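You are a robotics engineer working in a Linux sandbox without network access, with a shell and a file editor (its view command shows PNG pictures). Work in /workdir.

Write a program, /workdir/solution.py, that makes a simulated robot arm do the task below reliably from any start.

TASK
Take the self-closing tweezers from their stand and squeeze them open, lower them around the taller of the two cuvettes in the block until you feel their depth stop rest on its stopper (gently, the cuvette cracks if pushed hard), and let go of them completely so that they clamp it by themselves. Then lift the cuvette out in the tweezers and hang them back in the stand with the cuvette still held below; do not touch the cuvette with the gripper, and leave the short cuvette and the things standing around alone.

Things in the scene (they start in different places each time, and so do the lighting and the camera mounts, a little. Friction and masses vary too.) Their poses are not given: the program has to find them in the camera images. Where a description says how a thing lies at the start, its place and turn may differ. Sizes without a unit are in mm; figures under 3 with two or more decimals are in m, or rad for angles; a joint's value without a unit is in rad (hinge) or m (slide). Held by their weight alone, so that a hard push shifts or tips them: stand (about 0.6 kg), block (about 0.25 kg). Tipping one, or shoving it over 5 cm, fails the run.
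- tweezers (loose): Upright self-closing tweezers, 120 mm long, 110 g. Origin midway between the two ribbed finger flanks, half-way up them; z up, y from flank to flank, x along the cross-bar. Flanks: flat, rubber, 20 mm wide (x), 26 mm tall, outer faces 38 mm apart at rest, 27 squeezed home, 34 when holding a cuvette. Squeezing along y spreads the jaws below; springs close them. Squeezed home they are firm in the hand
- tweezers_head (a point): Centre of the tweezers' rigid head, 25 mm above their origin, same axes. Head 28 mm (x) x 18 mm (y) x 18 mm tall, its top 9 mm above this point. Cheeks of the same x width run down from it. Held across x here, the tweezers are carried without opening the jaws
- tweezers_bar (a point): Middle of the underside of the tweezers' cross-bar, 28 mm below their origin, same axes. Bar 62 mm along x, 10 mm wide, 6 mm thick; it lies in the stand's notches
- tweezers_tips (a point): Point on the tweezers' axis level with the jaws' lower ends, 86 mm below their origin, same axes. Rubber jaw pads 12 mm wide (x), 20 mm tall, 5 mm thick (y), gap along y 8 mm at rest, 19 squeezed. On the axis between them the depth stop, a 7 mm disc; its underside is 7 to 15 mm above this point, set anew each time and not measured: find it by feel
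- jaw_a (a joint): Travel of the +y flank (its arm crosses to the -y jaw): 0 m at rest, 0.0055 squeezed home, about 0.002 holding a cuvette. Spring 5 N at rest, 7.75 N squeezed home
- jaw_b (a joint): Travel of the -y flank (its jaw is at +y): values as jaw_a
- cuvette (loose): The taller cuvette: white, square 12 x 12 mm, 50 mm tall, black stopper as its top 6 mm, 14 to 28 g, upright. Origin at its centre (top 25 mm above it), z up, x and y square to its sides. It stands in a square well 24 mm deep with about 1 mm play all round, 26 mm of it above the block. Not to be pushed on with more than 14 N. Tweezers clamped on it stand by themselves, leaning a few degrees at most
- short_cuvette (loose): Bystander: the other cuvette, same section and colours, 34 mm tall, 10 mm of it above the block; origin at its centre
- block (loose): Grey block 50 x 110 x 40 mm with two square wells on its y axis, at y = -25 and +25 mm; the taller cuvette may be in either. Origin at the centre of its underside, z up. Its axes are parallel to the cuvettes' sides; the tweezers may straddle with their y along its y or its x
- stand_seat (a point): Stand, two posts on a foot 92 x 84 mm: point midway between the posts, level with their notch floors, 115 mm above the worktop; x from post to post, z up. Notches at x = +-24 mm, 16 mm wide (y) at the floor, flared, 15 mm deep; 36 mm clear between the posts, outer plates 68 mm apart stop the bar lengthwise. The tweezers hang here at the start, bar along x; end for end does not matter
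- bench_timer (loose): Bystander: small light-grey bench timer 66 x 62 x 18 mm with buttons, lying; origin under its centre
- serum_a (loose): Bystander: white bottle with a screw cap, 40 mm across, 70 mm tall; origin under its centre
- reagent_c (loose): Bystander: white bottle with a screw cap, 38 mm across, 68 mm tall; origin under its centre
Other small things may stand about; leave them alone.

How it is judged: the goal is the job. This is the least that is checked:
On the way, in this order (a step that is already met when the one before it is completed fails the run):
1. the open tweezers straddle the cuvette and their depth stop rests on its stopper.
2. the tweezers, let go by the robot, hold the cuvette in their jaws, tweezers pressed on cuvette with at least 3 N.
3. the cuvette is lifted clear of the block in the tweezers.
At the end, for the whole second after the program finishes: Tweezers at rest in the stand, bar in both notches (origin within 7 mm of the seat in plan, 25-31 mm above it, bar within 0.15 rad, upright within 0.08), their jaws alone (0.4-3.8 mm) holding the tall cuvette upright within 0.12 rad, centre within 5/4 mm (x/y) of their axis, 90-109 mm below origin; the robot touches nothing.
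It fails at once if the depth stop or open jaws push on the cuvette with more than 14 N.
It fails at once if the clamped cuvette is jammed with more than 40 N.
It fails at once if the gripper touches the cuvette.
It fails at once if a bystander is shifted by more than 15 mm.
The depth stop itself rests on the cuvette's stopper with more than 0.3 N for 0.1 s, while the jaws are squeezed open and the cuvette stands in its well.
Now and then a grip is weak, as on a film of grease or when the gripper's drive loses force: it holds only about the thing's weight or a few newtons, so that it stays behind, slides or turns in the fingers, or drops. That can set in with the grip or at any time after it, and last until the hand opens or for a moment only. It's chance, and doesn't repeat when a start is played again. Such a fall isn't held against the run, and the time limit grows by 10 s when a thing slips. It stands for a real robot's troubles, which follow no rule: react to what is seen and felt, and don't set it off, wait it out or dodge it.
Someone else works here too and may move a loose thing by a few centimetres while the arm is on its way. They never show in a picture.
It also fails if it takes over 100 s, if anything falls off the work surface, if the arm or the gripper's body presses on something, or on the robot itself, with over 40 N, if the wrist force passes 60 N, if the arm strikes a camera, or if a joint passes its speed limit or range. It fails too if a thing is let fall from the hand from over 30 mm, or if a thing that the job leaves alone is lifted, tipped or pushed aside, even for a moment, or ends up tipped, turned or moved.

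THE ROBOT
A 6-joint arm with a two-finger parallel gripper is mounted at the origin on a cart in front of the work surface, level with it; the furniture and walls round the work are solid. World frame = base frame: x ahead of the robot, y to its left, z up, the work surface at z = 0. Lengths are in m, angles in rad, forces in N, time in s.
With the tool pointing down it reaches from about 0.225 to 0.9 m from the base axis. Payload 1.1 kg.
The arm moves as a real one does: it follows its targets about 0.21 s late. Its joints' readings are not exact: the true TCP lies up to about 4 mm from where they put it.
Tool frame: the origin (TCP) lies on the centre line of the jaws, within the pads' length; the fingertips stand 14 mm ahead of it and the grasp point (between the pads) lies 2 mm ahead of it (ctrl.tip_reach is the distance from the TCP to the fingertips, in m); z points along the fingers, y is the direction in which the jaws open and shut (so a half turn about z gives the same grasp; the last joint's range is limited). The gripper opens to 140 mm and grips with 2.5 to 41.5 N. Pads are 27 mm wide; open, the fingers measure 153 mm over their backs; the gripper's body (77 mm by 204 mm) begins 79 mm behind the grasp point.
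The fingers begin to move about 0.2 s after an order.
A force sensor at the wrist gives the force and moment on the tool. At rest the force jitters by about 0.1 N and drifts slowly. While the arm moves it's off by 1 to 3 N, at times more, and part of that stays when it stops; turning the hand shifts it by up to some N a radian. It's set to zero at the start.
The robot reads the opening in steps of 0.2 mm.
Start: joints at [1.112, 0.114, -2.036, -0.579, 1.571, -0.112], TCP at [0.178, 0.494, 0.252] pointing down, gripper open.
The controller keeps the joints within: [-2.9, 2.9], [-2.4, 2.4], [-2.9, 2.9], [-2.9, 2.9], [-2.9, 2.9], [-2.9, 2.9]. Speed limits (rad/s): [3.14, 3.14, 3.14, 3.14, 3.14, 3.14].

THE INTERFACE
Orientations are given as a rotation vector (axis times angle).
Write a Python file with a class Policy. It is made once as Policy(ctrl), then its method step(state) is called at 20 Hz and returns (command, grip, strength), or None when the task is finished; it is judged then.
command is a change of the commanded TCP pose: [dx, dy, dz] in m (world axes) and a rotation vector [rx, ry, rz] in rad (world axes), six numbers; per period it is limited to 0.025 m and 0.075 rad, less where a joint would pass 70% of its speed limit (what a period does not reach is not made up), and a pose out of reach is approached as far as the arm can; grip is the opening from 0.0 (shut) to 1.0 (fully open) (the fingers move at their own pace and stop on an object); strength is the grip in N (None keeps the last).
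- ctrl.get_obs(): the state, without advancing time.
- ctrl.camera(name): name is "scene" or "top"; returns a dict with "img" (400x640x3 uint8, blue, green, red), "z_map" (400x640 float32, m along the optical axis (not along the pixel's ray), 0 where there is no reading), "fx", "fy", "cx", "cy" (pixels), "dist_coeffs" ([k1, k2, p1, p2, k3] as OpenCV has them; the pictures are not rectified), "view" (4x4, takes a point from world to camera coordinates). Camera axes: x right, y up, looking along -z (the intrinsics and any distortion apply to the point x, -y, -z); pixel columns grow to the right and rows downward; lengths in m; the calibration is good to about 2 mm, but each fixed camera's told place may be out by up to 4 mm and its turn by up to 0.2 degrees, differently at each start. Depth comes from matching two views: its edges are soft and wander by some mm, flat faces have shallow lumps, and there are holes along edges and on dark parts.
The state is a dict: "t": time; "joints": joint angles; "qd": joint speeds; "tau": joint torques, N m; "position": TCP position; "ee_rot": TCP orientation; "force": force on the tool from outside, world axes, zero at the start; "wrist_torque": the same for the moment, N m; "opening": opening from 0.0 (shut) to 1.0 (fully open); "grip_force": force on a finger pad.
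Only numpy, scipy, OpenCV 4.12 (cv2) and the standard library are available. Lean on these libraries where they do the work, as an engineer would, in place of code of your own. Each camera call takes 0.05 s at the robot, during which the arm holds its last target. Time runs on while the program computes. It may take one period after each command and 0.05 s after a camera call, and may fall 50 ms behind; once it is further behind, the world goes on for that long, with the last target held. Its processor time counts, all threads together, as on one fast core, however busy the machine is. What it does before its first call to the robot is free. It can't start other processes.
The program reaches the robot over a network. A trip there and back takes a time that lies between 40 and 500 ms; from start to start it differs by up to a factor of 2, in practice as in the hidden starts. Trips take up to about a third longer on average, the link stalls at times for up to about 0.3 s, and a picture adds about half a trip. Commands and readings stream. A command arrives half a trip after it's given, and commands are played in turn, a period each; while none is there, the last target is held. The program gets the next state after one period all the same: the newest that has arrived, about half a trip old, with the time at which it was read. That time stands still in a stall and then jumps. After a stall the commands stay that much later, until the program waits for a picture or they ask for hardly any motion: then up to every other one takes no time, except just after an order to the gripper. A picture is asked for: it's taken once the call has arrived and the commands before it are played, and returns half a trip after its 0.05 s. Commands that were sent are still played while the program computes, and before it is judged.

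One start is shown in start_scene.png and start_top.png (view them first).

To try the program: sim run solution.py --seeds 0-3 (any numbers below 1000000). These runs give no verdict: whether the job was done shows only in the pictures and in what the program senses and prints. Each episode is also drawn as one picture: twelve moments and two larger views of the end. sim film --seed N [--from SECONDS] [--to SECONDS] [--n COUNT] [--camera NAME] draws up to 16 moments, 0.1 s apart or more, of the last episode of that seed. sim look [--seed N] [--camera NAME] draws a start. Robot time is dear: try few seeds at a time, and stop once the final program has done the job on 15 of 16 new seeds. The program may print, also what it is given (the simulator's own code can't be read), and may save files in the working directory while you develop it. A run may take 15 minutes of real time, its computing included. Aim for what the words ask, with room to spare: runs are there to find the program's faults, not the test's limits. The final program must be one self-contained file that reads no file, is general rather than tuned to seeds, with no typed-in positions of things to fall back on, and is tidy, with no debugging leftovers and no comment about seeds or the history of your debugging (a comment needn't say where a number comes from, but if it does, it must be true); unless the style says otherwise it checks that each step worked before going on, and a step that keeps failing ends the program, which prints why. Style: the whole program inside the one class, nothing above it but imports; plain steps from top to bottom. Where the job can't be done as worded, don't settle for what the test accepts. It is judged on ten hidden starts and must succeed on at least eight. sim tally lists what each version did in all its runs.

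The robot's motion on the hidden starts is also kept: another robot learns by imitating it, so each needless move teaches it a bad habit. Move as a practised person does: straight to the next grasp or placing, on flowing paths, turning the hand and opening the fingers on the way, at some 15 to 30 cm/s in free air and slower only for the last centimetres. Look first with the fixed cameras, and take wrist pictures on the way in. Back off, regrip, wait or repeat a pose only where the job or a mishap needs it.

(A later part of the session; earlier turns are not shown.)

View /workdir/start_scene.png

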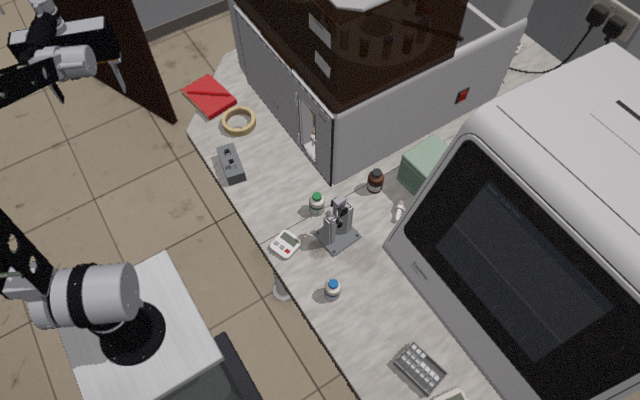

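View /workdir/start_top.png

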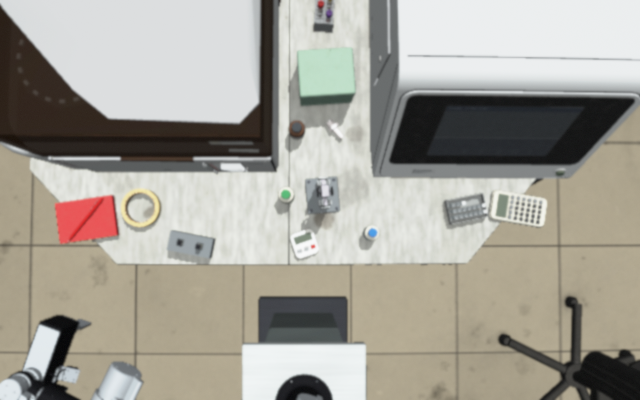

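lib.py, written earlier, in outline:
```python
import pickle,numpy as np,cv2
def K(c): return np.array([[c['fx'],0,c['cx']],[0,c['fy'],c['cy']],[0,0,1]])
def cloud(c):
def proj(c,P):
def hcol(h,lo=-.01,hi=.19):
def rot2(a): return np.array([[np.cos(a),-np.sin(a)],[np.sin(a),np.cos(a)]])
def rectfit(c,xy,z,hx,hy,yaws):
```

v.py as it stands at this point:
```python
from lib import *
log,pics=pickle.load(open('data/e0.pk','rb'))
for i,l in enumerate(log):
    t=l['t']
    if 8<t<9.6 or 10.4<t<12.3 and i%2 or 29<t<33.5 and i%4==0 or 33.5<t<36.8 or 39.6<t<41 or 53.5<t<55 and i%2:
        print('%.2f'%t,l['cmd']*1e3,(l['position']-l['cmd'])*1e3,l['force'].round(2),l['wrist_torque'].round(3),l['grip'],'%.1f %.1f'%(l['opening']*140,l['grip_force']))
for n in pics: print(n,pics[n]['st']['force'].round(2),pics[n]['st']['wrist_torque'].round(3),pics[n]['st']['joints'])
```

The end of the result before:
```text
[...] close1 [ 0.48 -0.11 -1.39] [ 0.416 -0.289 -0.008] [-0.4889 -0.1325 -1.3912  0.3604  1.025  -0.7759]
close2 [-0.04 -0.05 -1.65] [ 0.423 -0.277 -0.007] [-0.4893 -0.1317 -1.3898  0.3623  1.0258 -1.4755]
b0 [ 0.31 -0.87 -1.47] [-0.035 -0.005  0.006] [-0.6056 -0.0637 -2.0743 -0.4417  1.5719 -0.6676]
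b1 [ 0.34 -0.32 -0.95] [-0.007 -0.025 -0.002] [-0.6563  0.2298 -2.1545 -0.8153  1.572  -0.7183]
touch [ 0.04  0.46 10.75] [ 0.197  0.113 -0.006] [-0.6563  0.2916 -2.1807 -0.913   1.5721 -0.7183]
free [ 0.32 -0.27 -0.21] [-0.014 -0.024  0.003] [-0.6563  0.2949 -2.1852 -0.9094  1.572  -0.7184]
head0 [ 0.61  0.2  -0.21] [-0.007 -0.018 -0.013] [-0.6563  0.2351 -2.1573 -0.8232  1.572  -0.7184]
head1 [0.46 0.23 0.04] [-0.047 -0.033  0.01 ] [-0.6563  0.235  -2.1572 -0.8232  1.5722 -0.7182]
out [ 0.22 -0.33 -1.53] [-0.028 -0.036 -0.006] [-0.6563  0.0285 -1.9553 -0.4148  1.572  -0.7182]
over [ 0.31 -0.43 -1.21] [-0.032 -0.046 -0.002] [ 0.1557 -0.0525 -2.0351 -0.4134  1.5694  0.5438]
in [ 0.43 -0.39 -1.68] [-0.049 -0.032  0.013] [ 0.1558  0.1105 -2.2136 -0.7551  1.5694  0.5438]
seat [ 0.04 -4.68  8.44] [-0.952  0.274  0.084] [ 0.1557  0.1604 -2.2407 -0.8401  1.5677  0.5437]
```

```bash
cd /workdir; cat > v.py <<'E'
from lib import *
from scipy.spatial.transform import Rotation as Ro
from scipy.optimize import least_squares
log,pics=pickle.load(open('data/e0.pk','rb'))
def edges(b):
    lo,hi=np.array(b[:3])/1e3,np.array(b[3:])/1e3
    for ax in range(3):
        for i in(0,1):
            for j in(0,1):
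                p=lo.copy();o=[k for k in range(3) if k!=ax];p[o[0]]=(lo,hi)[i][o[0]];p[o[1]]=(lo,hi)[j][o[1]];q=p.copy();q[ax]=hi[ax];yield p,q
out=[]
for n,cam,h in(('hover','scene',80),('b1','scene',80),('hover','top',80),('b1','top',80),('close1','scene',200),('close2','scene',200)):
    c=pics[n][cam];st=pics[n]['st'];R=Ro.from_rotvec(st['ee_rot'])*Ro.from_euler('x',np.pi);p=st['position']
    u,v=proj(c,p+R.apply([0,0,.09])).astype(int);f=600/(2*h+1)
    im=cv2.resize(cv2.getRectSubPix(c['img'],(2*h+1,2*h+1),(int(u),int(v))),(600,600),interpolation=cv2.INTER_CUBIC)
    for b in[(-20,-102,77,20,102,150)]:
        for a,e in edges(b):
            uv=(proj(c,p+R.apply([a,e]))-[u-h,v-h]+.5)*f-.5
            cv2.line(im,*[tuple(x) for x in (uv*16).astype(int).tolist()],(0,255,0),1,cv2.LINE_AA,4)
    out.append(im)
cv2.imwrite('pics/a.png',np.vstack([np.hstack(out[:3]),np.hstack(out[3:])]))
E
python3 v.py
```

View /workdir/pics/a.png

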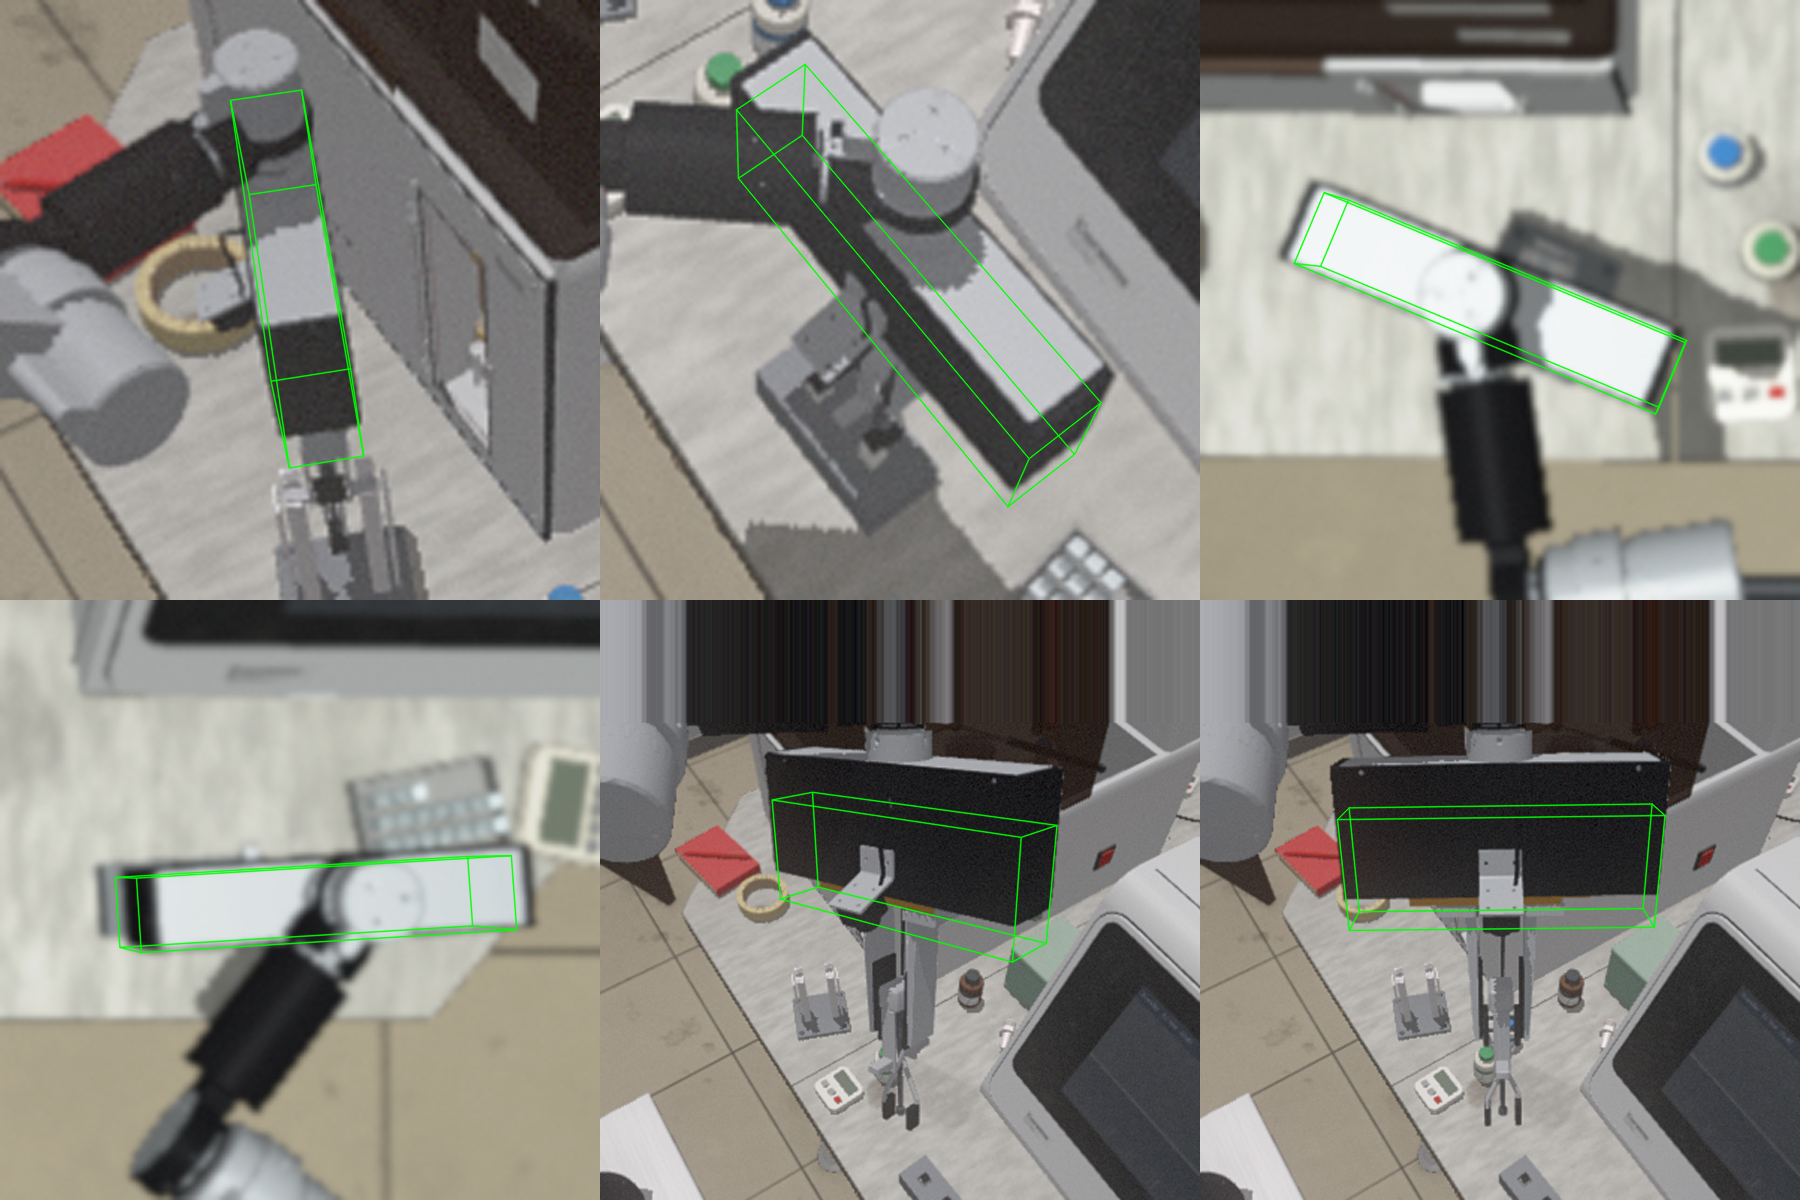

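```bash
cd /workdir; cat > vis.py <<'E'
from lib import *
import itertools
from scipy.spatial.transform import Rotation as Ro
from scipy.optimize import minimize
def pose(p=(0,0,0),r=(0,0,0)):
    T=np.eye(4);T[:3,3]=p;T[:3,:3]=Ro.from_rotvec(r).as_matrix();return T
def ap(T,P): return P@T[:3,:3].T+T[:3,3]
def hand_pose(st):
    return pose(st['position'],st['ee_rot'])@pose(r=(np.pi,0,0))
def shade(eye,pts,bodies):
    "grey of the first box met by the rays eye->pts, distance"
    best=np.full(len(pts),np.inf);g=np.full(len(pts),.8)
    for T,B in bodies:
        B=np.array(B,float);o=ap(np.linalg.inv(T),eye);d=(pts-eye)@T[:3,:3]+1e-12
        a=((B[:,:3]-B[:,3:6])/1e3-o)/d[:,None];b=((B[:,:3]+B[:,3:6])/1e3-o)/d[:,None]
        near=np.minimum(a,b);t=near.max(2);t[t>np.maximum(a,b).min(2)]=np.inf
        k=t.argmin(1);i=np.arange(len(pts));t=t[i,k];top=near[i,k].argmax(1)==2
        m=t<best;best[m]=t[m];g[m]=np.where(top,B[k,6],B[k,7])[m]
    return g,best
def edges(c,T,B,others,step=3):
    P,D=[],[]
    for b in np.array(B,float):
        for ax in range(3):
            n=max(1,int(2*b[3+ax]/step));t=(np.arange(n)+.5)/n*2-1
            for s in itertools.product((-1,1),repeat=2):
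                q=np.insert(np.tile(np.array(s,float),(n,1)),ax,t,1)
                P.append((b[:3]+q*b[3:6])/1e3);D.append(np.tile(np.eye(3)[ax],(n,1)))
    P=np.vstack(P);D=np.vstack(D)@T[:3,:3].T;W=ap(T,P);eye=np.linalg.inv(c['view'])[:3,3]
    ray=W-eye;ray/=np.linalg.norm(ray,axis=1)[:,None];N=np.cross(ray,D);L=np.linalg.norm(N,axis=1);N/=L[:,None]
    bodies=[(T,B)]+others
    ga,ta=shade(eye,W+N*3e-4,bodies);gb,tb=shade(eye,W-N*3e-4,bodies)
    w=np.clip((ga-gb)*3,-1,1)*L*(np.maximum(ta,tb)>.997)*(np.minimum(ta,tb)>.99)
    k=abs(w)>.1
    n=proj(c,W+N*1e-3)-proj(c,W);n/=np.linalg.norm(n,axis=1)[:,None]
    return P[k],n[k],w[k]
def grey(c):
    if 'g' not in c: c['g']=cv2.resize(cv2.GaussianBlur(c['img'].astype(np.float32).mean(2),(0,0),.6),None,fx=3,fy=3,interpolation=cv2.INTER_CUBIC)
    return c['g']
def match(c,E,Ts,reach=.8):
    P,n,w=E
    uv=proj(c,P@Ts[:,:3,:3].transpose(0,2,1)+Ts[:,None,:3,3])
    a,b=(cv2.remap(grey(c),((uv+s*n)*3+1).astype(np.float32),None,cv2.INTER_LINEAR) for s in(reach,-reach))
    d=a-b
    return (d/(abs(d)+40))@w
def twists(X):
    T=np.tile(np.eye(4),(len(X),1,1));T[:,:3,3]=X[:,:3];T[:,:3,:3]=Ro.from_rotvec(X[:,3:]).as_matrix();return T
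def fit(cams,T,B,others,axes,counts):
    "axes: rows are grid-step twists; counts: steps to either side"
    axes=np.array(axes,float);x0=np.zeros(len(axes))
    E=[edges(c,T,B,others) for c in cams]
    def sc(X): return sum(match(c,e,T@twists(np.atleast_2d(X)@axes)) for c,e in zip(cams,E) if len(e[0]))/max(sum(abs(e[2]).sum() for e in E),1e-6)
    G=np.array(list(itertools.product(*[range(-n,n+1) for n in counts])),float)
    x=G[sc(G).argmax()]
    Tn=T@twists(x[None]@axes)[0];E=[edges(c,Tn,B,others) for c in cams]
    r=minimize(lambda x:-sc(x)[0],x,method='Nelder-Mead',options=dict(initial_simplex=np.vstack([x,x+.5*np.eye(len(x))]),xatol=.03,fatol=1))
    return T@twists(r.x[None]@axes)[0],-r.fun,r.x@axes
X,Y,Z,RX,RY,RZ=np.eye(6)
def draw(c,items,center,h=45,size=450,txt=''):
    u,v=proj(c,center).astype(int);f=size/(2*h+1)
    im=cv2.resize(cv2.getRectSubPix(c['img'],(2*h+1,2*h+1),(int(u),int(v))),(size,size),interpolation=cv2.INTER_CUBIC)
    im=(255*(im/255.)**.8).astype(np.uint8)
    for i,(T,B) in enumerate(items):
        P,n,w=edges(c,T,B,items[:i]+items[i+1:])
        for q in (proj(c,ap(T,P))-[u-h,v-h]+.5)*f-.5: cv2.circle(im,(int(round(q[0])),int(round(q[1]))),1,[(0,255,0),(0,0,255),(255,100,0),(0,255,255)][i%4],-1)
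    cv2.putText(im,txt,(5,20),0,.6,(0,0,255),2)
    return im
def sheet(ims,n,name='pics/a.png'):
    ims=list(ims)
    while len(ims)%n: ims.append(ims[0]*0)
    cv2.imwrite(name,np.vstack([np.hstack(ims[i:i+n]) for i in range(0,len(ims),n)]))
E
cat > v.py <<'E'
from vis import *
log,pics=pickle.load(open('data/e0.pk','rb'))
def body(d): return [(0,0,(d[2]+d[3])/2,d[0],d[1],(d[3]-d[2])/2,.15,.15),(0,0,d[3],d[4],d[5],.05,.95,.95)]
WR=[(0,0,235,22,22,45,.8,.5)]
d=np.array([22,102,98,188,19.5,98.])
N=['hover','grip','lift','close0','close1','close2','b0','b1','out','over']
# joint fit: dims + per-camera shifts
def views(d,sh):
    for n in N:
        for j,cam in enumerate(('top','scene')):
            yield n,cam,pics[n][cam],pose(sh[3*j:3*j+3]/1e3)@hand_pose(pics[n]['st'])
sh=np.zeros(6)
for it in range(3):
    V=[]
    for n,cam,c,T in views(d,sh):
        E=edges(c,T,body(d),[(T,WR)],5);P=E[0]*1e3
        plate=P[:,2]>d[3]-.06+0*P[:,0];plate&=(abs(P[:,0])<d[4]+.01)&(abs(P[:,1])<d[5]+.01)
        V.append((n,cam,c,E,plate))
    d0=d.copy()
    def cost(x,reach):
        d=x[:6];s=0
        for n,cam,c,(P,nn,w),pl in V:
            Q=P.copy();Q[:,0]*=np.where(pl,d[4]/d0[4],d[0]/d0[0]);Q[:,1]*=np.where(pl,d[5]/d0[5],d[1]/d0[1]);Q[:,2]=np.interp(P[:,2]*1e3,d0[2:4],d[2:4])/1e3
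            j=cam=='scene';T=pose(x[6+3*j:9+3*j]/1e3)@hand_pose(pics[n]['st'])
            s+=match(c,(Q,nn,w),T[None],reach)[0]
        return -s
    r=minimize(cost,np.r_[d,sh],args=([2,1,.8][it],),method='Powell',bounds=[(v-6,v+6) for v in np.r_[d,sh]],options=dict(xtol=.02,ftol=1e-5));d=r.x[:6];sh=r.x[6:];print(r.x.round(2),r.fun)
ims=[]
for n,cam,c,T in views(d,sh):
    if n in('hover','b1','close1','close2'): ims.append(draw(c,[(T,body(d)),(T,WR)],ap(T,np.array([0,0,.14])),180 if 'close' in n and cam=='scene' else 90))
sheet(ims,4)
for n in N:
    T=hand_pose(pics[n]['st']);o=[]
    for cam in('top','scene'):
        T2,s,x=fit([pics[n][cam]],T,body(d),[(T,WR)],[X*.002,Y*.002,RZ*.01],[6,6,0]);o+=[((T2-T)[:2,3]*1e3).round(1),round(x[5],3),round(s,2)]
    print(n,*o)
E
time python3 v.py
```

View /workdir/pics/a.png

```text
[ 23.57 102.24 100.09 182.    18.42  95.69   2.73   0.78   2.59   0.21   0.48  -0.17] -1923.1109578418916
[ 22.58 101.59  95.92 177.68  19.34  96.43   3.29   1.52   4.51  -0.29   0.28   5.43] -1771.5428446286244
[ 22.45 101.6   95.82 177.68  19.46  96.49   3.3    1.51   4.45  -0.36   0.18   5.54] -1689.8000707838664
hover [3.7 2.2] 0.006 0.52 [2.  5.8] 0.001 0.49
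grip [3.9 2.2] 0.007 0.5 [1.1 5.7] 0.01 0.52
lift [3.8 2.2] 0.007 0.52 [2.2 5.5] -0.001 0.48
close0 [2.3 0.3] 0.004 0.53 [2.  7.4] 0.023 0.24
close1 [2.8 0.2] 0.001 0.47 [ 4.4 13.2] 0.0 0.08
close2 [ 2.9 -0.1] 0.007 0.36 [ 8.9 31.2] 0.053 0.35
b0 [ 3.4 -0.3] 0.002 0.5 [1.5 2.7] 0.005 0.49
b1 [ 3.3 -0.6] 0.005 0.48 [1.1 2.2] 0.006 0.49
out [ 3.  -0.8] 0.005 0.49 [1.4 1.8] 0.008 0.42
over [3.6 2. ] 0.008 0.54 [2.  5.9] 0.002 0.47

real	0m6.694s
user	0m6.339s
sys	0m0.351s
```

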